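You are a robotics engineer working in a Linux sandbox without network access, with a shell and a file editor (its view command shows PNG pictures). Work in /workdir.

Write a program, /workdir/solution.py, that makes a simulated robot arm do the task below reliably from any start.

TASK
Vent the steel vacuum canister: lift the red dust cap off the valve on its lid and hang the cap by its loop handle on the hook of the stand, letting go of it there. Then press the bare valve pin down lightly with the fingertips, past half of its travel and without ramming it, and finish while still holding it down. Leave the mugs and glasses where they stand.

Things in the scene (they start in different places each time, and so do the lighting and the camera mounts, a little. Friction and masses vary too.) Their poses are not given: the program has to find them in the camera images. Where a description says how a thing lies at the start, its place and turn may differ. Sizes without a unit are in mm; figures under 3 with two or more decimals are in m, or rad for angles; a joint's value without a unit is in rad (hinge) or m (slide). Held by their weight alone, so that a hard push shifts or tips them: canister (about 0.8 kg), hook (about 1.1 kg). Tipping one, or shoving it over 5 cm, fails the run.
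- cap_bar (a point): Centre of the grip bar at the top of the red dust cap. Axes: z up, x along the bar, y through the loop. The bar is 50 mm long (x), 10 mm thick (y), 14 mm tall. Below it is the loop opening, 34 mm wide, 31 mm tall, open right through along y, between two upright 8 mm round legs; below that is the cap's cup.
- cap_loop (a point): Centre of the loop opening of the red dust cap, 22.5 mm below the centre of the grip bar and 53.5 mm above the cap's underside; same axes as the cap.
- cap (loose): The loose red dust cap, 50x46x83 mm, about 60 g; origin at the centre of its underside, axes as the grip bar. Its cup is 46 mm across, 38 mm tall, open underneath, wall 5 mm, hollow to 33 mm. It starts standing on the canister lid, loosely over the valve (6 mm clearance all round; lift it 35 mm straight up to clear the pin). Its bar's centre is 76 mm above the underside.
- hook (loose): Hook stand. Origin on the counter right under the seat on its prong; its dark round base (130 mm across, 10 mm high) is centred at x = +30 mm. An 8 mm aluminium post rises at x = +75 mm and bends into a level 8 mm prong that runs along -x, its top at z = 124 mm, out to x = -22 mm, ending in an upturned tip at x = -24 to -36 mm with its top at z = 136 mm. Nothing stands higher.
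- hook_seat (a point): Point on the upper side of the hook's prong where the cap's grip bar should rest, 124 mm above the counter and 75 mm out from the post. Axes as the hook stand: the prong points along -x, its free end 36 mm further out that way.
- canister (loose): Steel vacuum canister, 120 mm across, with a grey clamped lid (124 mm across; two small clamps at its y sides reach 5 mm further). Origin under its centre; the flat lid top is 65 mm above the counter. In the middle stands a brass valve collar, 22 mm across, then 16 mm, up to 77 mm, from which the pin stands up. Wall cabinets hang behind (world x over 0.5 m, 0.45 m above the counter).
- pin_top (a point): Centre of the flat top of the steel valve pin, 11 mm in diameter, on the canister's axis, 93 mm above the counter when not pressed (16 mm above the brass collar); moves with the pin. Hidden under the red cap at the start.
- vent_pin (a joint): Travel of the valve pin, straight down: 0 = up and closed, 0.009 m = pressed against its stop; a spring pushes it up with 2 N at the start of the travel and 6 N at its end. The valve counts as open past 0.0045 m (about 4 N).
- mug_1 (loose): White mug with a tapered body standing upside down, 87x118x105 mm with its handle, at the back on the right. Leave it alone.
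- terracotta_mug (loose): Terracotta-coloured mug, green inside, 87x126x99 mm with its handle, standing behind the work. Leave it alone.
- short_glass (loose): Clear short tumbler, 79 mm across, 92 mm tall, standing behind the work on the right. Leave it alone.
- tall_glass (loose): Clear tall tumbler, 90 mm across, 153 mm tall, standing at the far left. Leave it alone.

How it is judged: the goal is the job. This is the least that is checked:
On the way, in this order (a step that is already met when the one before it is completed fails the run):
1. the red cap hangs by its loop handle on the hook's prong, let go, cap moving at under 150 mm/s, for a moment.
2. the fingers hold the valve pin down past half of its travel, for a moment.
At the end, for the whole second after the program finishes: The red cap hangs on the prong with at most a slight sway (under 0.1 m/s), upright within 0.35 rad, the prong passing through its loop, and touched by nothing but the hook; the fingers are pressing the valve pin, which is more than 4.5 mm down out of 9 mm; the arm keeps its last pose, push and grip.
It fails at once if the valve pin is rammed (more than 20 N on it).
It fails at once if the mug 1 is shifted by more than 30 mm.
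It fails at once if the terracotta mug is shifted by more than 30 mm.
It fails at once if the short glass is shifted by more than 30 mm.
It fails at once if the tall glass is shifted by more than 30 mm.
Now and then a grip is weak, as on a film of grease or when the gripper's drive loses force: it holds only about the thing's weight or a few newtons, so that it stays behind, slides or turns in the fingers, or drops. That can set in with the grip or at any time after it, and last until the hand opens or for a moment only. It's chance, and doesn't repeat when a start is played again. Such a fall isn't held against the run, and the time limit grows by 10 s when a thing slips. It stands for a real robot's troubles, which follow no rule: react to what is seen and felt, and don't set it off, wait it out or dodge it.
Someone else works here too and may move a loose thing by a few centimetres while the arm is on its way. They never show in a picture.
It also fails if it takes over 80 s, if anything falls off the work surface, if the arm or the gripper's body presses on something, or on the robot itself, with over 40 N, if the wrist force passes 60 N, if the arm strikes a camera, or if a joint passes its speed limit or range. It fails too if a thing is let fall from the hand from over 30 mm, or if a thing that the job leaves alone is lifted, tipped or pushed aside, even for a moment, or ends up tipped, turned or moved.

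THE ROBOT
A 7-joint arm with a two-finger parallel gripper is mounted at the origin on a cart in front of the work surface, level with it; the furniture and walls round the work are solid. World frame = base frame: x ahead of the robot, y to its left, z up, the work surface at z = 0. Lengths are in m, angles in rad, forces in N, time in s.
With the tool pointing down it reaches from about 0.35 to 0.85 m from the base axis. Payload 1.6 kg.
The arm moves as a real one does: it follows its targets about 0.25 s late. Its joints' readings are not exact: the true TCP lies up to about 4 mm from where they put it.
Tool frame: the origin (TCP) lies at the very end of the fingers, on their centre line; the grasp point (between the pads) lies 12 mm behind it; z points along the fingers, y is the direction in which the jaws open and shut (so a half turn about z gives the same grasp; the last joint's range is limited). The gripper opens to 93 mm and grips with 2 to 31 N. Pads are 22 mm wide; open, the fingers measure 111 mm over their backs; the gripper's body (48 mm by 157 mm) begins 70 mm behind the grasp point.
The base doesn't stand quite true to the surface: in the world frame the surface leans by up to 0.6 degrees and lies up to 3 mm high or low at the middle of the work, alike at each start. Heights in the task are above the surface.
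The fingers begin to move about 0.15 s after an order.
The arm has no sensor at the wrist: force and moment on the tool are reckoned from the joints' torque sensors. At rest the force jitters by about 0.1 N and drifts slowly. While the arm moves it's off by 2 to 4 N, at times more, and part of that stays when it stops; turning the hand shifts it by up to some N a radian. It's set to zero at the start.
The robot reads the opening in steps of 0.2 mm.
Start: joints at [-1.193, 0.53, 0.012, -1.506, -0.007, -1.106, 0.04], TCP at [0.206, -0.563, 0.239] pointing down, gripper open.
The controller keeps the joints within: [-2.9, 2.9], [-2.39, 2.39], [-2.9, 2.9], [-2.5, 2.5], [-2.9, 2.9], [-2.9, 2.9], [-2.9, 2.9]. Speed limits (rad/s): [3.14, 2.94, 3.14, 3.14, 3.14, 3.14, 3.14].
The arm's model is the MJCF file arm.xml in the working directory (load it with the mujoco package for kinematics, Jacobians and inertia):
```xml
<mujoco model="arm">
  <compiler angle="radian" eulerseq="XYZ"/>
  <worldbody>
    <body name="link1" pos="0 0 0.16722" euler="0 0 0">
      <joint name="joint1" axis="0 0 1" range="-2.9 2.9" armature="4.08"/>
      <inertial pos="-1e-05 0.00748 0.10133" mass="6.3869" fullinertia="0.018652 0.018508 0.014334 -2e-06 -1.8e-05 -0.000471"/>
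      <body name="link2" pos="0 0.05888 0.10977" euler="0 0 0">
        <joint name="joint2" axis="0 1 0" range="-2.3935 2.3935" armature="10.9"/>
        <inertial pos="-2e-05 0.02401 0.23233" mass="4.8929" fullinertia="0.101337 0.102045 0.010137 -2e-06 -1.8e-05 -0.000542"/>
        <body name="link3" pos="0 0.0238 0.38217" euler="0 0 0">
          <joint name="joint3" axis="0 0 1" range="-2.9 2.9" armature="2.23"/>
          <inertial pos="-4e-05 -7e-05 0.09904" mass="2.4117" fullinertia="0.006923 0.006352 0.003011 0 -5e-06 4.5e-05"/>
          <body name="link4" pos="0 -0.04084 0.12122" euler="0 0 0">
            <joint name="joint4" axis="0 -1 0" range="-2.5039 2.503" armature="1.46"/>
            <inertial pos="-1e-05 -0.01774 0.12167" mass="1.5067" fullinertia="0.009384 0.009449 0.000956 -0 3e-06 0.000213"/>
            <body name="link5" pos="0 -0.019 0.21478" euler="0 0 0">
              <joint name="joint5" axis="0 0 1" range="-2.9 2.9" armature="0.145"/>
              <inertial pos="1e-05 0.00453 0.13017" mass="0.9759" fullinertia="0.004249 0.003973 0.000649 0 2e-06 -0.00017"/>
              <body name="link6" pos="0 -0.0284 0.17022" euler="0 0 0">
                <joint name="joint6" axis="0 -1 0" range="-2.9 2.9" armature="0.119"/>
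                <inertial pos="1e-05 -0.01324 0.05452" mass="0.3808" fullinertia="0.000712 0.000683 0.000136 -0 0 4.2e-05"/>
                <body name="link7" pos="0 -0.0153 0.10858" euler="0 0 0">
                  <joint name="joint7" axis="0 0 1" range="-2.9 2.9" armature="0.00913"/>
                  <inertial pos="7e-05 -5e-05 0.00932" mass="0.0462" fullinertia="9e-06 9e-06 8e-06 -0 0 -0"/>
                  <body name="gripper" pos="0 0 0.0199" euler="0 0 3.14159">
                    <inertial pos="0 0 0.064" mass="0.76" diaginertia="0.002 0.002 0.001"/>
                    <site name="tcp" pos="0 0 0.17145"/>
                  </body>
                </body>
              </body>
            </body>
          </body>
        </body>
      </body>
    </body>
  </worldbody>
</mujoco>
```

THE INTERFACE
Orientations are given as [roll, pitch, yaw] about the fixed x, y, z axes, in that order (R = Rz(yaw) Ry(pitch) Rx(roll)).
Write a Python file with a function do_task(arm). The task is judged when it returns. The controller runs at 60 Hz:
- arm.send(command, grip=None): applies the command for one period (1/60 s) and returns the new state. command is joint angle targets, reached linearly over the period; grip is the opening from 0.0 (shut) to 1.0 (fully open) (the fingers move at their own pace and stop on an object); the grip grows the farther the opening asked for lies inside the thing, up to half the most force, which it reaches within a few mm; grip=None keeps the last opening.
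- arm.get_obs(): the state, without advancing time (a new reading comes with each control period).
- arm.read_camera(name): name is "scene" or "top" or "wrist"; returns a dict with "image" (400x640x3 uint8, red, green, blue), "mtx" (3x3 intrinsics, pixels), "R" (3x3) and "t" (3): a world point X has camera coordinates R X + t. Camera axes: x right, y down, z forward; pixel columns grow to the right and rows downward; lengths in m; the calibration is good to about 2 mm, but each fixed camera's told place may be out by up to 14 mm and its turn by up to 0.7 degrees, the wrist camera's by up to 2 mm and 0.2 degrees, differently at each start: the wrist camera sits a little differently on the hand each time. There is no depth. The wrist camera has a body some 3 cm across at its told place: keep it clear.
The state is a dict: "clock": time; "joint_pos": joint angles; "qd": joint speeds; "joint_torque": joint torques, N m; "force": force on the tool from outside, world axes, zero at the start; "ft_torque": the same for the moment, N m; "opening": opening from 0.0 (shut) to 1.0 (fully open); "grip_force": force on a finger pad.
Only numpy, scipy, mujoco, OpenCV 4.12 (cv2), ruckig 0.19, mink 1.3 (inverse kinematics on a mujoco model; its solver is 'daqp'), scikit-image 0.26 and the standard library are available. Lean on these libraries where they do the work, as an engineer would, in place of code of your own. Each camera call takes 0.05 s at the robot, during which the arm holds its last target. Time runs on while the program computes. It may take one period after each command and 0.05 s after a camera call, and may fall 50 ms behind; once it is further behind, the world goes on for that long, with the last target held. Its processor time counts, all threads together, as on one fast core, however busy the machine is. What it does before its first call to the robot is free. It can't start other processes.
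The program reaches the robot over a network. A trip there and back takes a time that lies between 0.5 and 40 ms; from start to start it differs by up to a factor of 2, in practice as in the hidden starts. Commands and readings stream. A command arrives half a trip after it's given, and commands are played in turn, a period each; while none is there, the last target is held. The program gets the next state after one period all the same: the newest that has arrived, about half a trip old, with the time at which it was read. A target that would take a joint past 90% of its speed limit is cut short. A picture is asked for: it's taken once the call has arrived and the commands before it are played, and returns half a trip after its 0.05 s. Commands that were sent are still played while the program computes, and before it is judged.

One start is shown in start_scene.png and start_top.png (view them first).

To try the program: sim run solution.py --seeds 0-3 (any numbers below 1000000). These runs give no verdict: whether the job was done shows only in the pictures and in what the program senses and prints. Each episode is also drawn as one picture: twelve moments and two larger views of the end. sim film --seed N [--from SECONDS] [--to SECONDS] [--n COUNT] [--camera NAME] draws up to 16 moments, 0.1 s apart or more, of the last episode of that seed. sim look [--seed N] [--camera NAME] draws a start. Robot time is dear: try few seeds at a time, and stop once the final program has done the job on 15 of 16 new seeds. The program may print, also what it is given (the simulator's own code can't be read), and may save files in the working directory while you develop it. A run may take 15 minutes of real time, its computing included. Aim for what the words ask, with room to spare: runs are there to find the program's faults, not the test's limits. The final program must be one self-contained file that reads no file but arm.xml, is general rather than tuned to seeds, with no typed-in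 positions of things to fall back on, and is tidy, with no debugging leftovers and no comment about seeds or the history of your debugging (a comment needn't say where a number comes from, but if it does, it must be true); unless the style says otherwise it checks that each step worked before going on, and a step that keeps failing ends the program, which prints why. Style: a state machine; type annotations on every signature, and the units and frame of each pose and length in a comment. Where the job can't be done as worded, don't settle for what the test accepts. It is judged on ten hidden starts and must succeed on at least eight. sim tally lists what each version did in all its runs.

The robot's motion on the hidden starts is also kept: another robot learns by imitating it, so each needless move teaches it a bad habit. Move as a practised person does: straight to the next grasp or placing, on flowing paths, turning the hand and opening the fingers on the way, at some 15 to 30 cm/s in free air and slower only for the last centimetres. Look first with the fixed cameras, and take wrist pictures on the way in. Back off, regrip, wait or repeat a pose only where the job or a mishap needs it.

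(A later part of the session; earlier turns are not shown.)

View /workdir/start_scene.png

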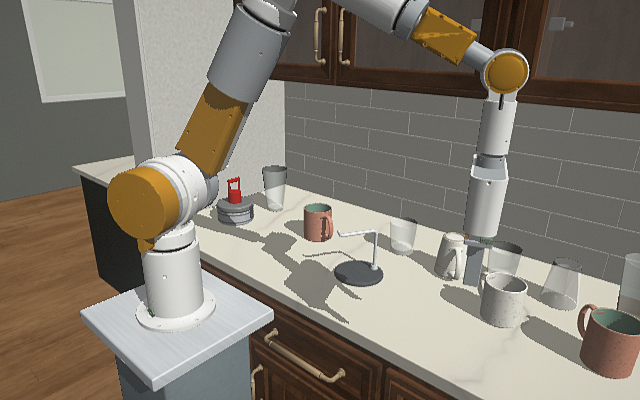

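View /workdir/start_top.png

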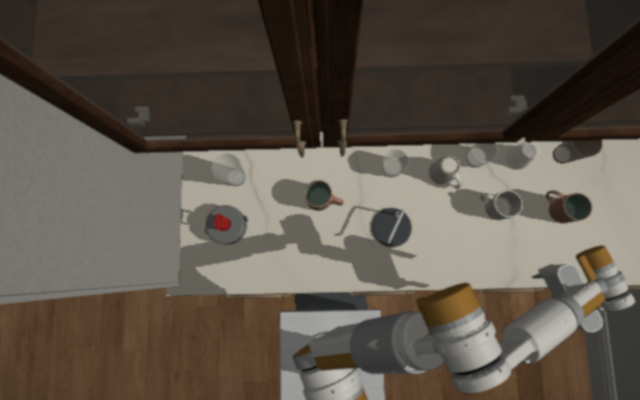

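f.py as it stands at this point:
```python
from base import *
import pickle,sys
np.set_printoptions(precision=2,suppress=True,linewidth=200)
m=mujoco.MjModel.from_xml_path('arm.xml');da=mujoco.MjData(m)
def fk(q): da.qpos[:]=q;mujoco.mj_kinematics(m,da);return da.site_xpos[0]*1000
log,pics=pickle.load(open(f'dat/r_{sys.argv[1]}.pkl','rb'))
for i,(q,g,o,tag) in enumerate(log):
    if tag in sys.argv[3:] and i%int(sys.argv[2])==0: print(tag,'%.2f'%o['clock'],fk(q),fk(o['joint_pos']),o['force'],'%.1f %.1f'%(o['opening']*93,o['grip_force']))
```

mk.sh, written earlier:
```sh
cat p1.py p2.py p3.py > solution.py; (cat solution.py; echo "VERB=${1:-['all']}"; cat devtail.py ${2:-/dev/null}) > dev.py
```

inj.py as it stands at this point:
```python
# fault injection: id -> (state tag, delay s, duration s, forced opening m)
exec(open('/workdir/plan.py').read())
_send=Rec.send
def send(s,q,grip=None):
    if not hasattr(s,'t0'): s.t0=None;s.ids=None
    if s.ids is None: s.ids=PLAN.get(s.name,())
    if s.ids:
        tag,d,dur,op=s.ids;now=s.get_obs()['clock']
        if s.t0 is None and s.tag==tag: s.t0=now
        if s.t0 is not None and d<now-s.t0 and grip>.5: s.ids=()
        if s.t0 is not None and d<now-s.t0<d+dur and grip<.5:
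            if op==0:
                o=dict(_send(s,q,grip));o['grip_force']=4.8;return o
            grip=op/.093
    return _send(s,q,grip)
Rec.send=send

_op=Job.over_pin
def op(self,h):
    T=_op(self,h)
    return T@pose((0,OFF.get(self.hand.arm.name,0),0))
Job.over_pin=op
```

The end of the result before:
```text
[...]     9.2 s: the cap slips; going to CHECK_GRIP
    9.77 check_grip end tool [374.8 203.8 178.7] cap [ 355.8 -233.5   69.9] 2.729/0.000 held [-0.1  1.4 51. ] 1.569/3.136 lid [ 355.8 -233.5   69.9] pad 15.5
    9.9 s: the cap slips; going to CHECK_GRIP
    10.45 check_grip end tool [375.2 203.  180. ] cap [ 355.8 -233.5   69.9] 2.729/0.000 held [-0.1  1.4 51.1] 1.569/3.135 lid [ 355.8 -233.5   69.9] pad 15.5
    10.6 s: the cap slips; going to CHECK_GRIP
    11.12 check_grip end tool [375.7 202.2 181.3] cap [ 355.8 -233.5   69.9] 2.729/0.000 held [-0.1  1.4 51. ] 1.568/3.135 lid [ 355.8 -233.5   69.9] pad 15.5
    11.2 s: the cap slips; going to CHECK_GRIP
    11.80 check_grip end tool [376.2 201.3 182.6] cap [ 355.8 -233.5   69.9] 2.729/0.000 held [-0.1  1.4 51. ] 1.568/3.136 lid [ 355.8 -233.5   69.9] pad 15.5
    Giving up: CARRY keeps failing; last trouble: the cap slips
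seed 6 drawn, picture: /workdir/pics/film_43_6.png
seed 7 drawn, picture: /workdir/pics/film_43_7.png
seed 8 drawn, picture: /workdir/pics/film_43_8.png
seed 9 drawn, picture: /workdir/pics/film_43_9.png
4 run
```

```bash
cd /workdir; python f.py 540cc1 1 stand_up find_cap reach grip | python -c "
import sys,re
L=sys.stdin.read().splitlines();F=[[float(x) for x in re.findall(r'\[(.*?)\]',l)[2].split()] for l in L]
last=-99
for i in range(10,len(L)):
    if sum((a-b)**2 for a,b in zip(F[i],F[i-10]))>49 and i-last>40: last=i;print('\n'.join(L[i-12:i+24:3]),'\n')
"
python - <<'E'
s=open('/workdir/inj.py').read()
s=s.replace("o['grip_force']=4.8;return o","o['grip_force']=4.8;s.weak=True;return o").replace("    return _send(s,q,grip)\n","    s.weak=False\n    return _send(s,q,grip)\n")
s+='''
def gobs(s):
    o=dict(s.a.get_obs())
    if getattr(s,'weak',0): o['grip_force']=4.8
    return o
Rec.get_obs=gobs
'''
open('/workdir/inj.py','w').write(s)
E
sh mk.sh "['find_cap','stand_up','set_down','check_grip','press','reseat']" inj.py;  (sim run dev.py --seeds 6; sim run dev.py --seeds 9) | sed 's/ hook \[.*lid/ lid/'
```

```text
grip 3.34 [ 439.58 -279.79  119.9 ] [ 439.9  -279.95  119.22] [-5.09  1.47  6.15] 49.5 15.5
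grip 3.39 [ 439.58 -279.79  122.94] [ 439.91 -279.95  119.21] [-5.19  1.49  7.19] 49.5 15.5
grip 3.44 [ 439.58 -279.79  128.19] [ 439.91 -279.95  119.21] [-5.2   1.52  7.15] 49.5 15.5
grip 3.49 [ 439.58 -279.79  135.6 ] [ 439.87 -279.92  119.26] [-3.93  0.33  3.32] 49.5 15.5
grip 3.54 [ 439.58 -279.79  144.59] [ 439.07 -279.44  119.66] [-4.72  0.55 -0.12] 49.5 15.5
grip 3.59 [ 439.58 -279.79  154.42] [ 438.06 -278.85  121.28] [-5.88  0.88 -1.28] 49.5 15.5
grip 3.64 [ 439.58 -279.79  164.39] [ 437.75 -278.67  124.87] [-5.78  1.15 -2.56] 49.5 15.5
grip 3.69 [ 439.58 -279.79  176.76] [ 438.02 -278.84  130.6 ] [-6.42  0.25 -2.77] 49.5 15.5
find_cap 4.81 [ 384.44 -125.22  195.14] [ 388.54 -136.37  196.1 ] [-5.56  0.09  2.57] 35.8 0.0
find_cap 4.86 [ 384.44 -125.22  195.14] [ 387.05 -132.21  196.22] [-5.11  0.44  1.89] 35.3 0.0
find_cap 4.91 [ 384.44 -125.22  195.14] [ 386.31 -129.77  196.09] [-4.81 -0.47  1.33] 35.2 0.0
find_cap 4.96 [ 384.44 -125.22  195.14] [ 385.85 -128.37  195.73] [-4.52 -0.8   1.63] 36.2 0.0 

stand_up 11.22 [421.66 -70.68  19.58] [421.61 -70.62  18.58] [-5.38 -3.84  5.39] 45.3 15.5
stand_up 11.27 [421.66 -70.68  22.61] [421.61 -70.61  18.56] [-5.57 -3.92  6.33] 45.3 15.5
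stand_up 11.32 [421.66 -70.68  27.86] [421.6  -70.62  18.56] [-5.36 -4.1   5.97] 45.3 15.5
stand_up 11.37 [421.66 -70.68  35.28] [421.63 -70.59  18.66] [-4.63 -4.08  1.37] 45.3 15.5
stand_up 11.42 [421.66 -70.68  44.27] [421.54 -70.35  19.38] [-4.16 -4.53 -0.8 ] 45.3 15.5
stand_up 11.47 [421.66 -70.68  54.1 ] [421.06 -70.03  21.48] [-3.36 -4.47 -1.47] 45.3 15.5
stand_up 11.52 [421.66 -70.68  64.1 ] [420.75 -69.86  25.29] [-2.64 -4.41 -2.88] 45.3 15.5
stand_up 11.57 [421.66 -70.68  74.1 ] [420.76 -69.85  30.98] [-3.54 -5.85 -3.14] 45.3 15.5
stand_up 11.62 [421.66 -70.68  84.1 ] [421.07 -70.02  38.35] [-3.03 -5.8  -1.64] 45.3 15.5
stand_up 11.67 [421.66 -70.68  94.1 ] [421.59 -70.23  46.9 ] [-3.93 -5.13 -1.88] 45.3 15.5
stand_up 11.72 [421.66 -70.68 104.1 ] [422.1  -70.37  56.1 ] [-4.51 -5.28 -1.51] 45.3 15.5
stand_up 11.77 [421.66 -70.68 113.85] [422.44 -70.43  65.61] [-4.14 -4.12 -1.13] 45.3 15.5 

stand_up 20.58 [348.61  70.81  18.93] [348.94  70.7   18.62] [-5.42  0.85  5.82] 45.5 15.5
stand_up 20.63 [348.61  70.81  21.31] [348.94  70.69  18.59] [-5.39  1.26  7.35] 45.5 15.5
stand_up 20.68 [348.61  70.81  25.81] [348.94  70.7   18.61] [-5.09  0.99  6.81] 45.5 15.5
stand_up 20.73 [348.61  70.81  32.54] [348.93  70.72  18.66] [-4.74 -0.21  3.69] 45.5 15.5
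stand_up 20.78 [348.61  70.81  41.09] [348.69  70.84  19.02] [-5.17  0.02 -0.02] 45.5 15.5
stand_up 20.83 [348.61  70.81  50.72] [348.16  70.63  20.7 ] [-4.93  0.4  -0.98] 45.5 15.5
stand_up 20.88 [348.61  70.81  60.71] [347.77  70.29  24.05] [-4.55  0.07 -1.5 ] 45.5 15.5
stand_up 20.93 [348.61  70.81  70.71] [347.53  69.91  29.2 ] [-5.57  0.22 -2.1 ] 45.5 15.5
stand_up 20.98 [348.61  70.81  80.71] [347.45  69.45  36.06] [-5.84  0.02 -1.09] 45.5 15.5
stand_up 21.03 [348.61  70.81  90.71] [347.72  69.27  44.12] [-7.41 -0.33 -2.75] 45.5 15.5
stand_up 21.08 [348.61  70.81 100.71] [348.16  69.35  52.93] [-7.44 -0.58 -1.96] 45.5 15.5
stand_up 21.13 [348.61  70.81 110.65] [348.55  69.52  62.19] [-6.9  -0.96 -1.05] 45.5 15.5 

seed 6: ran (21.97 s, 0.08 s of it while the program computed)
  peaks (forces smoothed over 0.04 s; joint_speed as a share of its limit): {'wrist_N': 4.91, 'joint_speed': 0.27}
  printed:
    id 57ad95
    6.7 s: the cap slips; going to CHECK_GRIP
    7.3 s: the grip is weak; going to SET_DOWN
    7.30 check_grip end tool [393.  110.9 194.7] cap [417.1 342.4  65.5] 2.455/0.000 held [-0.7  1.1 50.3] -1.566/3.128 lid [417.1 342.4  65.5] pad 4.8
    10.01 set_down end tool [379.7 111.1  55. ] cap [380.5 110.8   1.6] 2.026/0.000 held [-0.4  1.  50.1] -1.566/3.130 lid [417.1 342.4  65.5] pad 0.0
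    20.67 press end tool [416.2 342.4  86.4] cap [ 429.1 -248.1   61.9] 1.363/0.000 held [-0.2  0.8 59.1] -1.572/3.130 lid [416.2 342.4  65.5] pad 2.3
seed 6 drawn, picture: /workdir/pics/film_44_6.png
1 run
seed 9: ran (20.22 s, 0.19 s of it while the program computed)
  peaks (forces smoothed over 0.04 s; joint_speed as a share of its limit): {'wrist_N': 7.28, 'joint_speed': 0.39}; upsets: ['hook was moved 22 mm at 6.0 s']
  printed:
    id d446b5
    6.6 s: the hook has moved; going to THREAD
    6.6 s: the cap slips; going to CHECK_GRIP
    7.2 s: the grip is weak; going to SET_DOWN
    7.17 check_grip end tool [373.3 206.8 164.5] cap [ 355.8 -233.5   69.9] 2.730/0.000 held [ 0.1  1.3 50.8] 1.568/3.136 lid [ 355.8 -233.5   69.9] pad 4.8
    9.88 set_down end tool [349.9 171.4  55.5] cap [350.5 170.5   0.7] 2.034/0.000 held [-0.1  1.5 51.1] 1.569/3.135 lid [ 355.8 -233.5   69.9] pad 0.0
    18.91 press end tool [ 358.2 -235.    90.5] cap [448.8 225.8  58.2] 2.071/0.001 held [ 0.2  1.1 59.5] -1.571/3.133 lid [ 358.2 -234.9   69.9] pad 2.3
seed 9 drawn, picture: /workdir/pics/film_45_9.png
1 run
```

```bash
cd /workdir; python - <<'E'
import pickle,numpy as np
np.set_printoptions(precision=1,suppress=True)
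log,_=pickle.load(open('dat/r_540cc1.pkl','rb'))
F=np.array([l[2]['force'] for l in log]);d=np.linalg.norm(F[6:]-F[:-6],axis=1)
for i in np.argsort(-d)[:8]: print(log[i+6][3],round(log[i+6][2]['clock'],2),F[i],F[i+6],log[i+6][2]['opening']*93)
E
sh mk.sh; awk 'length>100{print FILENAME":"FNR": "length}' p1.py p2.py p3.py; python -m pyflakes solution.py; cat p3.py
```

```text
release 34.54 [-8.6 -1.8 20.1] [-4.5  0.3  0.7] 59.811510405492385
release 34.38 [-5.3  1.1  1.3] [-7.8 -0.5 20.9] 49.81515769148251
release 34.58 [-8.8 -2.4 20.2] [-4.6  0.4  0.9] 66.8089573052993
release 34.56 [-8.7 -2.2 20.2] [-4.5  0.4  1.1] 63.81005149109634
release 34.49 [-8.1 -1.  20. ] [-6.   0.1  0.8] 50.81479296288351
release 34.51 [-8.2 -1.3 19.8] [-4.2  0.9  1.1] 53.14727526281914
release 34.36 [-5.4  0.9  1.1] [-7.4 -0.1 20.1] 49.81515769148251
release 34.52 [-8.5 -1.6 20.1] [-4.3  0.5  1.6] 56.1461810770221
p2.py:166: 102
p3.py:543: 104


# ---------------------------------------------------------------- the job

COUNTER = ((0.38, 0.0), (0.18, 0.46))  # centre and half size of the work area, world x, y, m
BASE_KEEP_OUT = 0.15  # radius about the robot's base axis, m
GRIP_HEIGHT = 0.050  # fingertips on the handle, cap frame z, m
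PALM = 0.082  # from the fingertips to the gripper's body, m
OPEN, NARROW, SQUEEZE = 0.074, 0.062, 0.035  # jaws round the cap, in tight places, gripping, m
CARRY_HEIGHT = 0.145  # cap's underside above the counter, m
VIEW_HEIGHT = 0.19  # fingertips above the counter when looking for a dropped cap, m
FRONT_X = -0.075  # where the cap comes down in front of the tip, hook frame, m
THREAD_Z = (TIP_TOP + PRONG_Z - ROD_RADIUS) / 2 - LOOP_CENTRE  # cap's underside, hook frame, m
HUNG_Z = PRONG_TOP - BAR_UNDERSIDE  # underside of the hanging cap, hook frame, m
PRESS_DEPTH = 0.0068  # pin travel, midway between "open" and its stop, m
FIRM = 11.0  # least pad force of a sound grip, N
MAX_VISITS = 7  # to any one state


def pointing_down(position: Any, yaw: float) -> Pose:
    """Upright tool at a world position (m), as near to `yaw` (rad) as the wrist turns with ease."""
    outward = np.arctan2(position[1], position[0])
    return pose(position, (np.pi, 0, outward + np.clip(wrap(yaw - outward), -2.2, 2.2)))


def hovering(tool: Pose) -> Pose:
    """The pose raised until a cap held by its cup clears everything on the counter."""
    return raised(tool, max(0.17 - tool[2, 3], 0.03))


class State(Enum):
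    SURVEY = auto()
    REACH = auto()
    GRIP = auto()
    CARRY = auto()
    THREAD = auto()
    RELEASE = auto()
    SEEK_VALVE = auto()
    PRESS = auto()
    DONE = auto()
    # Only after a mishap:
    CHECK_GRIP = auto()
    RESEAT = auto()
    SET_DOWN = auto()
    FIND_CAP = auto()
    STAND_UP = auto()


class GiveUp(Exception):
    """The job cannot go on; the message says why."""


class Job:
    """The state machine: each state is a method that returns the next state."""

    def __init__(self, arm: Any) -> None:
        self.hand = Hand(arm)
        self.cap = np.eye(4)  # where the cap was last seen out of the hand
        self.held = np.eye(4)  # the cap in the tool frame
        self.hook = np.eye(4)
        self.lid = np.zeros(3)  # centre of the lid's top, world, m
        self.mug = np.zeros((0, 2))  # points on the terracotta mug, world x, y, m
        self.cap_on_valve = True  # until it is first gripped, the cap marks the lid's centre
        self.visits = dict.fromkeys(State, 0)
        self.trouble = "none"

    def run(self) -> None:
        state = State.SURVEY
        while state is not State.DONE:
            self.visits[state] += 1
            if self.visits[state] > MAX_VISITS:
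                raise GiveUp(f"{state.name} keeps failing; last trouble: {self.trouble}")
            state = getattr(self, state.name.lower())()

    def mishap(self, trouble: str, state: State) -> State:
        self.trouble = trouble
        print(f"{self.hand.obs['clock']:.1f} s: {trouble}; going to {state.name}")
        return state

    # ---- sensing

    def look_at_cap(self) -> bool:
        """Update the free cap from a wrist picture; False if it is not seen well."""
        view = self.hand.look()
        outline = cap_outline(view)
        if outline is None:
            return False
        outline = off_the_prong(view, outline, self.hook)
        if lean(self.cap) < 0.1:
            cap, misfit = see_standing_cap(view, outline, self.cap[2, 3])
        else:
            cap, misfit = fit_cap(view, outline, [self.cap], FREE)
        if misfit < GOOD_FIT:
            self.cap = cap
        return misfit < GOOD_FIT

    def slip_in(self, view: View) -> float:
        """Update the held cap from a wrist picture; return how far (m) its loop or cup has
        shifted in the fingers, infinite if it is not seen there."""
        outline, tool = cap_outline(view), self.hand.tool_in(view)
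        if outline is None:
            return np.inf
        outline = off_the_prong(view, outline, self.hook)
        cap, misfit = fit_cap(view, outline, [tool @ self.held], HELD)
        if misfit > GOOD_FIT:
            guesses = [tool @ self.held @ pose((0, 0, CAP_HEIGHT - slide), (turn, 0, 0))
                       @ pose((0, 0, -CAP_HEIGHT))
                       for slide, turn in product((0, 0.01, 0.02), (-0.5, -0.25, 0, 0.25, 0.5))]
            cap, misfit = fit_cap(view, outline, guesses, HELD, tries=2)
        if misfit > GOOD_FIT:
            return np.inf
        before, self.held = self.held, np.linalg.inv(tool) @ cap
        marks = [(0, 0, CUP_HEIGHT), (0, 0, BAR_UNDERSIDE)]
        return float(np.linalg.norm(place(before, marks) - place(self.held, marks), axis=1).max())

    def look_at_hook(self, view: View) -> bool:
        hook = see_hook(view, self.hook)
        if hook is not None:
            self.hook = hook
        return hook is not None

    def look_at_valve(self) -> bool:
        lid = see_valve(self.hand.look(), self.lid)
        if lid is not None:
            self.lid = lid
        return lid is not None

    def holding(self) -> bool:
        """Whether something as wide as the cap is between the closed jaws."""
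        return 0.043 < self.hand.opening < 0.054

    def firm(self) -> bool:
        return self.holding() and self.hand.obs["grip_force"] > FIRM

    def on_prong(self, cap: Pose) -> bool:
        """Whether the prong passes through the loop of a cap at this pose."""
        x, y, z = place(np.linalg.inv(cap) @ self.hook, HOOK_RODS).T
        return bool(np.any((np.abs(x) < 0.017) & (np.abs(y) < 0.004)
                           & (z > CUP_HEIGHT) & (z < BAR_UNDERSIDE + 0.003)))

    def hangs_well(self, cap: Pose) -> bool:
        """Whether a cap at this pose hangs upright on the level part of the prong."""
        x = place(np.linalg.inv(self.hook) @ cap, (0, 0, BAR_UNDERSIDE))[0]
        return self.on_prong(cap) and x > -0.022 and lean(cap) < 0.25

    # ---- free space

    def counter_z(self, xy: Array) -> float:
        """World z (m) of the counter, from its height at the hook and at the canister."""
        way = self.lid[:2] - self.hook[:2, 3]
        share = np.clip((xy - self.hook[:2, 3]) @ way / (way @ way), 0.0, 1.0)
        return float((1 - share) * self.hook[2, 3] + share * (self.lid[2] - LID_HEIGHT))

    def room(self, points: Array) -> Array:
        """Distance (m) from each world point to the nearest thing or the work area's limits."""
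        xy, z = points[:, :2], points[:, 2]
        from_pin = np.linalg.norm(xy - self.lid[:2], axis=1)
        from_base = np.linalg.norm(xy - place(self.hook, (BASE_X, 0, 0))[:2], axis=1)
        back, side = np.add(*COUNTER)
        from_crockery = np.minimum(back - 0.04 - xy[:, 0], side + xy[:, 1])  # behind and right
        return np.min([
            np.maximum(from_pin - LID_RADIUS, z - self.lid[2]),
            np.maximum(from_pin - 0.011, z - self.lid[2] - PIN_ABOVE_LID),
            np.maximum(from_base - BASE_RADIUS, z - self.hook[2, 3] - BASE_HEIGHT),
            cdist(points, place(self.hook, HOOK_RODS)).min(axis=1) - ROD_RADIUS,
            np.maximum(cdist(xy, self.mug).min(axis=1, initial=1.0) - 0.015, z - MUG_HEIGHT),
            np.maximum(from_crockery, z - GLASS_HEIGHT),
            back - xy[:, 0], side - xy[:, 1], np.linalg.norm(xy, axis=1) - BASE_KEEP_OUT], axis=0)

    def hand_room(self, tool: Pose, gap: float, margin: float = 0.0) -> float:
        """Least distance (m) from the hand at `tool`, jaws `gap` (m) apart, to the counter or
        to within `margin` (m) of anything on it."""
        spheres = self.hand.spheres(gap)
        centres = place(tool, spheres[:, :3])
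        over_counter = centres[:, 2] - self.counter_z(tool[:2, 3])
        return float((np.minimum(self.room(centres) - margin, over_counter) - spheres[:, 3]).min())

    def free_spots(self, near: Array) -> Array:
        """World points (m) on the counter with room to grasp the cap there, nearest first."""
        spots = grid(*COUNTER, 0.03)
        front = COUNTER[0][0] - COUNTER[1][0]
        roomy = self.room(np.c_[spots, np.full(len(spots), GRIP_HEIGHT)]) > 0.075
        spots = spots[roomy & (spots[:, 0] > front + 0.07) & (np.linalg.norm(spots, axis=1) > 0.33)]
        if not len(spots):
            raise GiveUp("no free place on the counter to stand the cap")
        spots = spots[np.argsort(np.linalg.norm(spots - near[:2], axis=1))]
        return np.c_[spots, [self.counter_z(spot) for spot in spots]]

    # ---- tool poses

    def on_handle(self, height: float) -> Pose:
        """Jaws across the bar's ends, fingertips at cap frame z `height` (m). Of the two such
        grasps: from afar, the one that twists the wrist less; from close by, the nearer one."""
        outward = np.arctan2(self.cap[1, 3], self.cap[0, 3])
        close = np.linalg.norm(self.hand.end[:2] - self.cap[:2, 3]) < 0.15

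        def effort(tool: Pose) -> float:
            twist = wrap(heading(tool) - outward)
            turn = abs(outward + twist - self.hand.end[5])
            return (turn if close else abs(twist)) + (10 if abs(twist) > 2.7 else 0)

        return min((self.cap @ pose((0, 0, height), (np.pi, 0, side * np.pi / 2))
                    for side in (1, -1)), key=effort)

    def on_cup(self, tilt: float, side: int) -> Pose:
        """Jaws level across the cup of the lying cap, the hand leaning `tilt` (rad) towards the
        handle; `side` (+-1) picks between the two such grasps."""
        axis = np.arctan2(self.cap[1, 2], self.cap[0, 2])
        middle = pose(place(self.cap, (0, 0, CUP_HEIGHT / 2)), (np.pi, tilt, axis))
        return middle @ pose((0, 0, 0.007), (0, 0, 0 if side > 0 else np.pi))

    def at_hook(self, x: float, z: float) -> Pose:
        """Tool pose that holds the cap upright, its loop facing the prong, its underside at
        hook frame (x, 0, z) (m) and the camera on the post's side."""
        tools = [self.hook @ pose((x, 0, z), (0, 0, side * np.pi / 2)) @ np.linalg.inv(self.held)
                 for side in (1, -1)]
        return min(tools, key=lambda tool: abs(wrap(heading(tool) - heading(self.hook))))

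    def over_pin(self, height: float) -> Pose:
        """Fingertips `height` (m) above the raised pin, the hand keeping its yaw."""
        return pointing_down(self.lid + (0, 0, PIN_ABOVE_LID + height), self.hand.end[5])

    def plan_stand_up(self) -> tuple[float, int, Pose]:
        """Choose a grasp on the lying cap (see `on_cup`) and the tool pose that puts it down:
        standing if the arm can manage that, else lying in the open where it can at the next try."""
        hand, spots = self.hand, self.free_spots(self.cap[:3, 3])[:36:4]
        plans = []
        for tilt, side in product((0.65, 0.5, 0.3, 0.0, -0.3, -0.6), (1, -1)):
            grasp = self.on_cup(tilt, side)
            room = min(self.hand_room(raised(grasp, up), NARROW) for up in (0, 0.02, 0.05, 0.09))
            if room < -0.003 or not hand.can_follow([hovering(grasp), grasp]):
                continue
            held = np.linalg.inv(grasp) @ self.cap
            start, risk = coordinates(grasp), 300 * max(0.003 - room, 0.0)
            # From a lean of 0.15 rad the cap rights itself when let go.
            for cap_lean, yaw in product((0.15, np.pi / 2), np.arange(12) * np.pi / 6):
                hand_lean = tilt - lean(self.cap) + cap_lean
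                if hand_lean < -1.25:
                    continue
                turn = pose(rpy=(np.pi, side * hand_lean, yaw))
                lowest = place(turn @ held, np.vstack(CAP_PARTS))[:, 2].min()  # m
                for spot in spots:
                    end = pose(spot + (0, 0, 0.003 - lowest)) @ turn
                    cost = risk + hand.span(coordinates(end) - start) + 0.2 * abs(hand_lean)
                    if cap_lean > 1.0:
                        # The next pick-up wants the handle across the arm's line, with room beyond.
                        if not 0.0 < side * np.cos(yaw - np.arctan2(spot[1], spot[0])) < 0.5:
                            continue
                        beyond = self.room(place(end @ held, [(0, 0, 0.12)]))[0]
                        cost += 1.5 + 30 * max(0.09 - beyond, 0.0)
                    plans.append((cost, tilt, side, end))
        for _, tilt, side, end in sorted(plans, key=lambda plan: plan[0]):
            path = [hovering(self.on_cup(tilt, side)), hovering(end), end, hovering(end),
                    pointing_down((*end[:2, 3], VIEW_HEIGHT), heading(end))]
            if (all(self.hand_room(raised(end, up), OPEN, 0.02) > 0 for up in (0, 0.05, 0.1))
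                    and hand.can_follow(path)):
                return tilt, side, end
        raise GiveUp("the fallen cap lies where the hand cannot pick it up")

    # ---- moves shared by states

    def rise_to(self, z: float) -> None:
        """Straight up to world z (m), if lower; returns in time to blend into the next move."""
        hand = self.hand
        if hand.end[2] < z:
            hand.go(raised(hand.goal, z - hand.end[2]), 0.2)
            hand.until(lambda: hand.nearly(0.015))

    def back_off(self) -> None:
        """Stop, and take the target back to where the lagging arm is."""
        self.hand.halt()
        self.hand.go(self.hand.tool, FAST)

    def lift_cap(self, cap: Pose) -> None:
        """Start lifting the cap, now at `cap`, to carrying height, round the prong if under it."""
        hand = self.hand
        middle = place(cap, CAP_MIDDLE)
        rods = place(self.hook, HOOK_RODS)
        away = (middle - rods[cdist([middle[:2]], rods[:, :2]).argmin()]) * (1, 1, 0)
        if np.linalg.norm(away) < 0.06 and middle[2] < PRONG_Z:
            hand.go(raised(hand.goal, 0.014), NEAR)
            hand.until(lambda: hand.nearly(0.004))
            hand.go(pose(0.06 * unit(away) - away) @ hand.goal, NEAR)
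            hand.until(lambda: hand.nearly(0.004))
            cap = raised(cap, 0.014)
        hand.go(raised(hand.goal, max(CARRY_HEIGHT + self.hook[2, 3] - cap[2, 3], 0.03)), 0.2)

    def withdraw(self) -> None:
        """Take the held cap back along the prong until it is clear of the tip."""
        hand = self.hand
        self.back_off()
        cap = hand.goal @ self.held
        x, _, z = place(np.linalg.inv(self.hook), cap[:3, 3])
        if self.on_prong(cap) and z < THREAD_Z:
            hand.go(raised(hand.goal, THREAD_Z - z), NEAR)
< truncated lines 306-400 >
...HECK_GRIP)
        hand.until(lambda: hand.nearly(0.03))
        return State.CARRY

    def carry(self) -> State:
        """Bring the cap down in front of the hook's tip, watching both."""
        hand = self.hand

        def clear_to_descend() -> bool:
            way = np.linspace(hand.end[:3] - hand.left[:3], hand.end[:3], 8)
            x, y, _ = place(np.linalg.inv(self.hook), way).T
            return hand.nearly(0.003) or (hand.nearly(0.06)
                                          and np.hypot(np.minimum(x - TIP_X, 0), y).min() > 0.034)

        hand.go(self.at_hook(FRONT_X, CARRY_HEIGHT), FAST)
        for moment in (lambda: hand.nearly(0.09), clear_to_descend, lambda: hand.arrived(0.01)):
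            hand.until(lambda: moment() or not self.firm())
            if not self.firm() or self.slip_in(view := hand.look()) > 0.003:
                return self.mishap("the cap slips", State.CHECK_GRIP)
            if hook_seen := self.look_at_hook(view):
                hand.go(self.at_hook(FRONT_X, CARRY_HEIGHT), FAST)
                if clear_to_descend():
                    break
        if not hook_seen:
            top = hand.look("top")
            region = grid(place(self.hook, (BASE_X, 0, 0))[:2], (0.1, 0.1), 0.006)
            self.hook = find_hook(top, region, self.hook[2, 3], np.arange(-1.5, 1.5, 0.04))
            return self.mishap("the hook is not in sight", State.CARRY)
        hand.until(clear_to_descend)
        return State.THREAD

    def thread(self) -> State:
        """Come down in front of the tip, pass the loop over it and lower the bar to the seat."""
        hand = self.hand
        hand.go(self.at_hook(FRONT_X, THREAD_Z), 0.16)
        # Each leg: when it starts (m left of the one before), whether to look first,
        # where it ends (hook frame x, z; m) and its speed (m/s).
        for left, look, (x, z), speed in ((0.022, True, (FRONT_X, THREAD_Z), NEAR),
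                                          (0.005, False, (0.0, THREAD_Z), 0.1),
                                          (0.058, True, (0.0, THREAD_Z), NEAR),
                                          (0.008, False, (0.0, HUNG_Z + 0.001), 0.05)):
            hand.until(lambda: hand.nearly(left) or hand.bumped(6.0) or not self.firm())
            before, blocked = self.hook, hand.bumped(6.0)
            if not self.firm() or (look and self.slip_in(view := hand.look()) > 0.003):
                return self.mishap("the cap slips", State.CHECK_GRIP)
            if blocked or (look and not self.look_at_hook(view)):
                self.withdraw()
                self.rise_to(self.at_hook(FRONT_X, CARRY_HEIGHT)[2, 3])
                return self.mishap("the hook is in the way or out of sight", State.CARRY)
            if np.linalg.norm((self.hook - before)[:2, 3]) > 0.009:
                if place(np.linalg.inv(self.hook), hand.end[:3])[0] > TIP_X - CUP_RADIUS - 0.004:
                    self.withdraw()
                return self.mishap("the hook has moved", State.THREAD)
            hand.go(self.at_hook(x, z), speed)
        hand.until(lambda: hand.arrived(0.005) or not self.holding(), 2.0)
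        view = hand.look()
        if not self.holding() or self.slip_in(view) > 0.003:
            return self.mishap("the cap slips", State.CHECK_GRIP)
        self.look_at_hook(view)
        if not self.on_prong(hand.tool @ self.held):
            self.withdraw()
            return self.mishap("the loop has missed the prong", State.THREAD)
        return State.RELEASE

    def release(self) -> State:
        """Let go, rise off the handle and see that the cap hangs."""
        hand = self.hand
        self.cap = hand.tool @ self.held
        self.open_jaws()
        hand.go(raised(hand.goal, 0.07), 0.2)
        hand.until(lambda: hand.nearly(0.03))
        view = hand.look()
        outline = cap_outline(view)
        if outline is not None:
            outline = off_the_prong(view, outline, self.hook)
            cap, misfit = fit_cap(view, outline, [self.cap], FREE)
            if misfit < GOOD_FIT and self.hangs_well(cap):
                hand.until(lambda: hand.nearly(0.02))
                return State.SEEK_VALVE
        return self.mishap("the cap is not seen hanging", State.FIND_CAP)

    def seek_valve(self) -> State:
        """Bring the shut fingers over the pin, steering by wrist pictures."""
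        hand = self.hand
        hand.go(self.over_pin(0.08), FAST)
        hand.until(lambda: hand.tool[2, 3] > self.hook[2, 3] + TIP_TOP + 0.015, 1.0)
        hand.jaws = 0.0
        for moment in (lambda: hand.nearly(0.05), lambda: hand.nearly(0.004),
                       lambda: hand.arrived(0.01)):
            hand.until(moment)
            if self.look_at_valve():
                break
        else:
            self.change_view(State.SEEK_VALVE)
            self.look_at_valve()
            return self.mishap("the valve is not in sight", State.SEEK_VALVE)
        hand.go(self.over_pin(0.08), FAST)
        hand.until(lambda: hand.nearly(0.045))
        hand.go(self.over_pin(0.007), NEAR)
        for height in (0.052, 0.02):  # fingertips above the pin, m
            hand.until(lambda: hand.tool[2, 3] < self.over_pin(height)[2, 3], 2.0)
            before = self.lid
            if not self.look_at_valve() or np.linalg.norm(self.lid - before) > 0.012:
                self.back_off()
                return self.mishap("the canister has moved", State.SEEK_VALVE)
            hand.go(self.over_pin(0.007), NEAR)
        return State.PRESS

    def press(self) -> State:
        """Feel for the pin, then push it a set depth, short of its hard stop."""
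        hand = self.hand
        hand.until(lambda: hand.nearly(0.002))
        free = np.mean(hand.forces, axis=0)[2]  # upward force before contact, N

        def push() -> float:
            """Force on the pin (N); the pads feel a little under half of it, without drift."""
            pad = hand.obs["grip_force"]
            return pad / 0.46 if pad > 0.2 else hand.obs["force"][2] - free - 3.0

        hand.go(self.over_pin(-0.010), CREEP)
        if hand.until(lambda: push() > 1.0, 2.0):
            depth = np.clip((push() - 2.0) / 4.0, 0.0, 0.5) * 0.009  # by the spring's law, m
            top = hand.tool[2, 3] + depth  # of the raised pin, world z, m
            hand.halt()
            hand.go(raised(hand.goal, top - PRESS_DEPTH - hand.end[2]), CREEP)
            hand.until(lambda: hand.arrived(0.0005) or push() > 7.5, 1.5)
            if push() > 7.5:  # on the stop already: ease off it
                hand.halt()
                hand.go(raised(hand.tool, 0.002), NEAR)
                hand.wait(0.6)
            hand.wait(0.15)
            if 4.2 < push() < 7.5 or (hand.obs["grip_force"] <= 0.2 and push() > 0.5):
                return State.DONE
        self.back_off()
        self.rise_to(self.over_pin(0.04)[2, 3])
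        return self.mishap("the pin is not felt giving way", State.SEEK_VALVE)

    # ---- the states after a mishap

    def check_grip(self) -> State:
        """Stop, and see whether the cap is lost, still sliding or held well again."""
        hand = self.hand
        hand.halt()
        slip = np.inf
        for _ in range(2):
            hand.wait(0.2)
            if not self.holding():
                return self.mishap("the cap is out of the hand", State.FIND_CAP)
            slip = self.slip_in(hand.look())
        cap = hand.tool @ self.held
        hook_x, hook_y, hook_z = place(np.linalg.inv(self.hook), cap[:3, 3])
        if self.on_prong(cap):
            return State.RESEAT
        if abs(hook_y) < 0.05 and FRONT_X - 0.02 < hook_x < POST_X and HUNG_Z - 0.02 < hook_z < TIP_TOP:
            self.withdraw()
        bar_in_jaws = place(self.held, (0, 0, CAP_HEIGHT))[2] < -0.010
        if self.firm() and slip < 0.0015 and bar_in_jaws and lean(self.held) > np.pi - 0.4:
            self.rise_to(CARRY_HEIGHT + self.hook[2, 3] + self.held[2, 3] - 0.005)
            return State.CARRY
        return self.mishap("the grip is weak", State.SET_DOWN)

    def reseat(self) -> State:
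        """Take a held cap that is already over the prong on to the seat."""
        hand = self.hand
        x = place(np.linalg.inv(self.hook) @ hand.goal @ self.held, (0, 0, BAR_UNDERSIDE))[0]
        way = [(x, THREAD_Z), (0.0, THREAD_Z)] if abs(x) > 0.012 else []  # hook frame x, z, m
        for x, z in (*way, (0.0, HUNG_Z + 0.001)):
            hand.until(lambda: hand.nearly(0.002))
            hand.go(self.at_hook(x, z), 0.06)
        hand.until(lambda: hand.arrived(0.0025) or hand.bumped(6.0), 2.0)
        return State.RELEASE

    def set_down(self) -> State:
        """Stand the loosely held cap back where it was lifted from, or on a free spot."""
        hand = self.hand
        cap = hand.goal @ self.held
        if np.linalg.norm(cap[:2, 3] - self.cap[:2, 3]) < 0.006:
            spot = self.cap[:3, 3]
        else:
            spot = self.free_spots(cap[:3, 3])[0]
        standing = pose(spot, (0, 0, heading(cap)))
        if np.linalg.norm(cap[:2, 3] - spot[:2]) > 0.006:
            way = np.linspace(cap[:3, 3], (*spot[:2], cap[2, 3]), 10)
            if self.room(np.vstack([way, way + (0, 0, LOOP_CENTRE)])).min() < CUP_RADIUS + 0.01:
                self.rise_to(hand.end[2] + spot[2] + CARRY_HEIGHT - cap[2, 3])
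            height = (hand.goal @ self.held)[2, 3] - spot[2]
            hand.go(raised(standing, height) @ np.linalg.inv(self.held), 0.2)
            hand.until(lambda: hand.nearly(0.008) or not self.holding())
        for height, speed in ((0.02, NEAR), (0.004, 0.04)):  # of its underside above the spot, m
            if self.holding() and (hand.goal @ self.held)[2, 3] - spot[2] > height + 0.002:
                hand.go(raised(standing, height) @ np.linalg.inv(self.held), speed)
                hand.until(lambda: hand.arrived(0.004) or hand.bumped(7.0) or not self.holding())
                if hand.bumped(7.0) or not self.holding():
                    self.back_off()
                    break
                self.slip_in(hand.look())
        self.cap = hand.tool @ self.held
        self.open_jaws()
        if self.look_at_cap() and lean(self.cap) < 0.1 and self.cap[2, 3] < spot[2] + 0.01:
            return State.REACH
        return State.FIND_CAP

    def find_cap(self) -> State:
        """Find the cap wherever it has come to rest."""
        hand = self.hand
        hand.halt()
        self.open_jaws()
        self.rise_to(VIEW_HEIGHT - 0.015)
        hand.until(lambda: hand.arrived(0.02))
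        for camera in ("wrist", "top", "scene"):
            view = hand.look(camera)
            if (outline := cap_outline(view)) is not None:
                break
        else:  # the arm may hide it: swing along the counter
            x, y = hand.end[:2]
            hand.go(pointing_down((max(x, 0.3), y - np.copysign(0.25, y), VIEW_HEIGHT), 0.0), FAST)
            hand.until(lambda: hand.arrived(0.02))
            return self.mishap("the cap is not in sight", State.FIND_CAP)

        where = view.on_plane(outline.mean(axis=0), LID_HEIGHT / 2)
        for _ in range(6):  # until it lies still under the camera
            if np.any(np.abs(where[:2] - COUNTER[0]) > np.add(COUNTER[1], 0.08)):
                raise GiveUp("the cap has left the work area")
            if np.linalg.norm(where[:2] - hand.end[:2]) > 0.03 or lean(hand.goal) < np.pi - 0.05:
                above = np.minimum(where[:2], np.add(*COUNTER) - 0.09)
                above *= max(1.0, 0.28 / np.linalg.norm(above))
                hand.go(pointing_down((*above, VIEW_HEIGHT), hand.end[5]), FAST)
            hand.until(lambda: hand.arrived(0.004), 3.0)
            hand.wait(0.15)
            view = hand.look()
            if (outline := cap_outline(view)) is None:
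                return self.mishap("the cap is not in sight", State.FIND_CAP)
            before, where = where, view.on_plane(outline.mean(axis=0), LID_HEIGHT / 2)
            if np.linalg.norm(where - before) < 0.003:
                break

        self.look_at_hook(view)
        outline = off_the_prong(view, outline, self.hook)
        floors = [self.counter_z(where[:2])]
        if np.linalg.norm(where[:2] - self.lid[:2]) < LID_RADIUS + 0.04:
            floors.append(self.lid[2])
        fits = [see_fallen_cap(view, outline, floor_z) for floor_z in floors]
        if np.linalg.norm(where[:2] - self.hook[:2, 3]) < 0.1:
            hung = [self.hook @ pose((x, 0, HUNG_Z), (0, 0, np.pi / 2))
                    for x in np.arange(-0.03, 0.06, 0.01)]
            fits.append(fit_cap(view, outline, hung, FREE))
        cap, misfit = min(fits, key=lambda fit: fit[1])
        if misfit > GOOD_FIT:
            self.change_view(State.FIND_CAP)
            return self.mishap("the cap's pose is unclear", State.FIND_CAP)
        self.cap = cap
        if self.hangs_well(cap):
            return State.SEEK_VALVE
        return State.REACH if lean(cap) < 0.6 else State.STAND_UP

    def stand_up(self) -> State:
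        """Take the lying cap by its cup with a leaning hand, turn it upright and stand it down."""
        hand = self.hand
        tilt, side, end = self.plan_stand_up()
        grasp = self.on_cup(tilt, side)
        hand.jaws = NARROW
        hand.go(hovering(grasp), 0.17)
        hand.until(lambda: hand.nearly(0.02))
        hand.go(raised(grasp, 0.045), 0.15)
        hand.until(lambda: hand.arrived(0.02))
        before = self.cap
        if self.look_at_cap() and apart(before, self.cap) > 0.015:
            return self.mishap("the cap has rolled on", State.FIND_CAP)
        if abs(lean(before) - lean(self.cap)) > 0.15:
            return self.mishap("the cap lies otherwise than it seemed", State.STAND_UP)
        hand.go(self.on_cup(tilt, side), 0.08)
        hand.until(lambda: hand.arrived(0.003) or hand.bumped(9.0), 3.0)
        if hand.bumped(9.0):
            self.back_off()
            return self.mishap("something is in the way of the fingers", State.FIND_CAP)
        hand.jaws = SQUEEZE
        if not hand.until(self.firm, 0.7):
            return self.mishap("no firm grip on the cup", State.FIND_CAP)
        self.lift_cap(self.cap)
        for tool, speed in ((hovering(end), 0.16), (raised(end, 0.012), 0.15), (end, 0.03)):
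            hand.until(lambda: hand.nearly(0.01) or not self.holding())
            if not self.holding():
                return self.mishap("the cap is out of the hand", State.FIND_CAP)
            hand.go(tool, speed)
        if hand.until(lambda: hand.arrived(0.002) or hand.bumped(6.0), 3.0) and hand.bumped(6.0):
            self.back_off()
        self.open_jaws()
        self.rise_to(hovering(end)[2, 3])
        hand.go(pointing_down((*end[:2, 3], VIEW_HEIGHT), hand.end[5]), 0.17)
        hand.until(lambda: hand.nearly(0.0))
        return State.FIND_CAP


def do_task(arm: Any) -> None:
    try:
        Job(arm).run()
    except GiveUp as reason:
        print(f"Giving up: {reason}")
```

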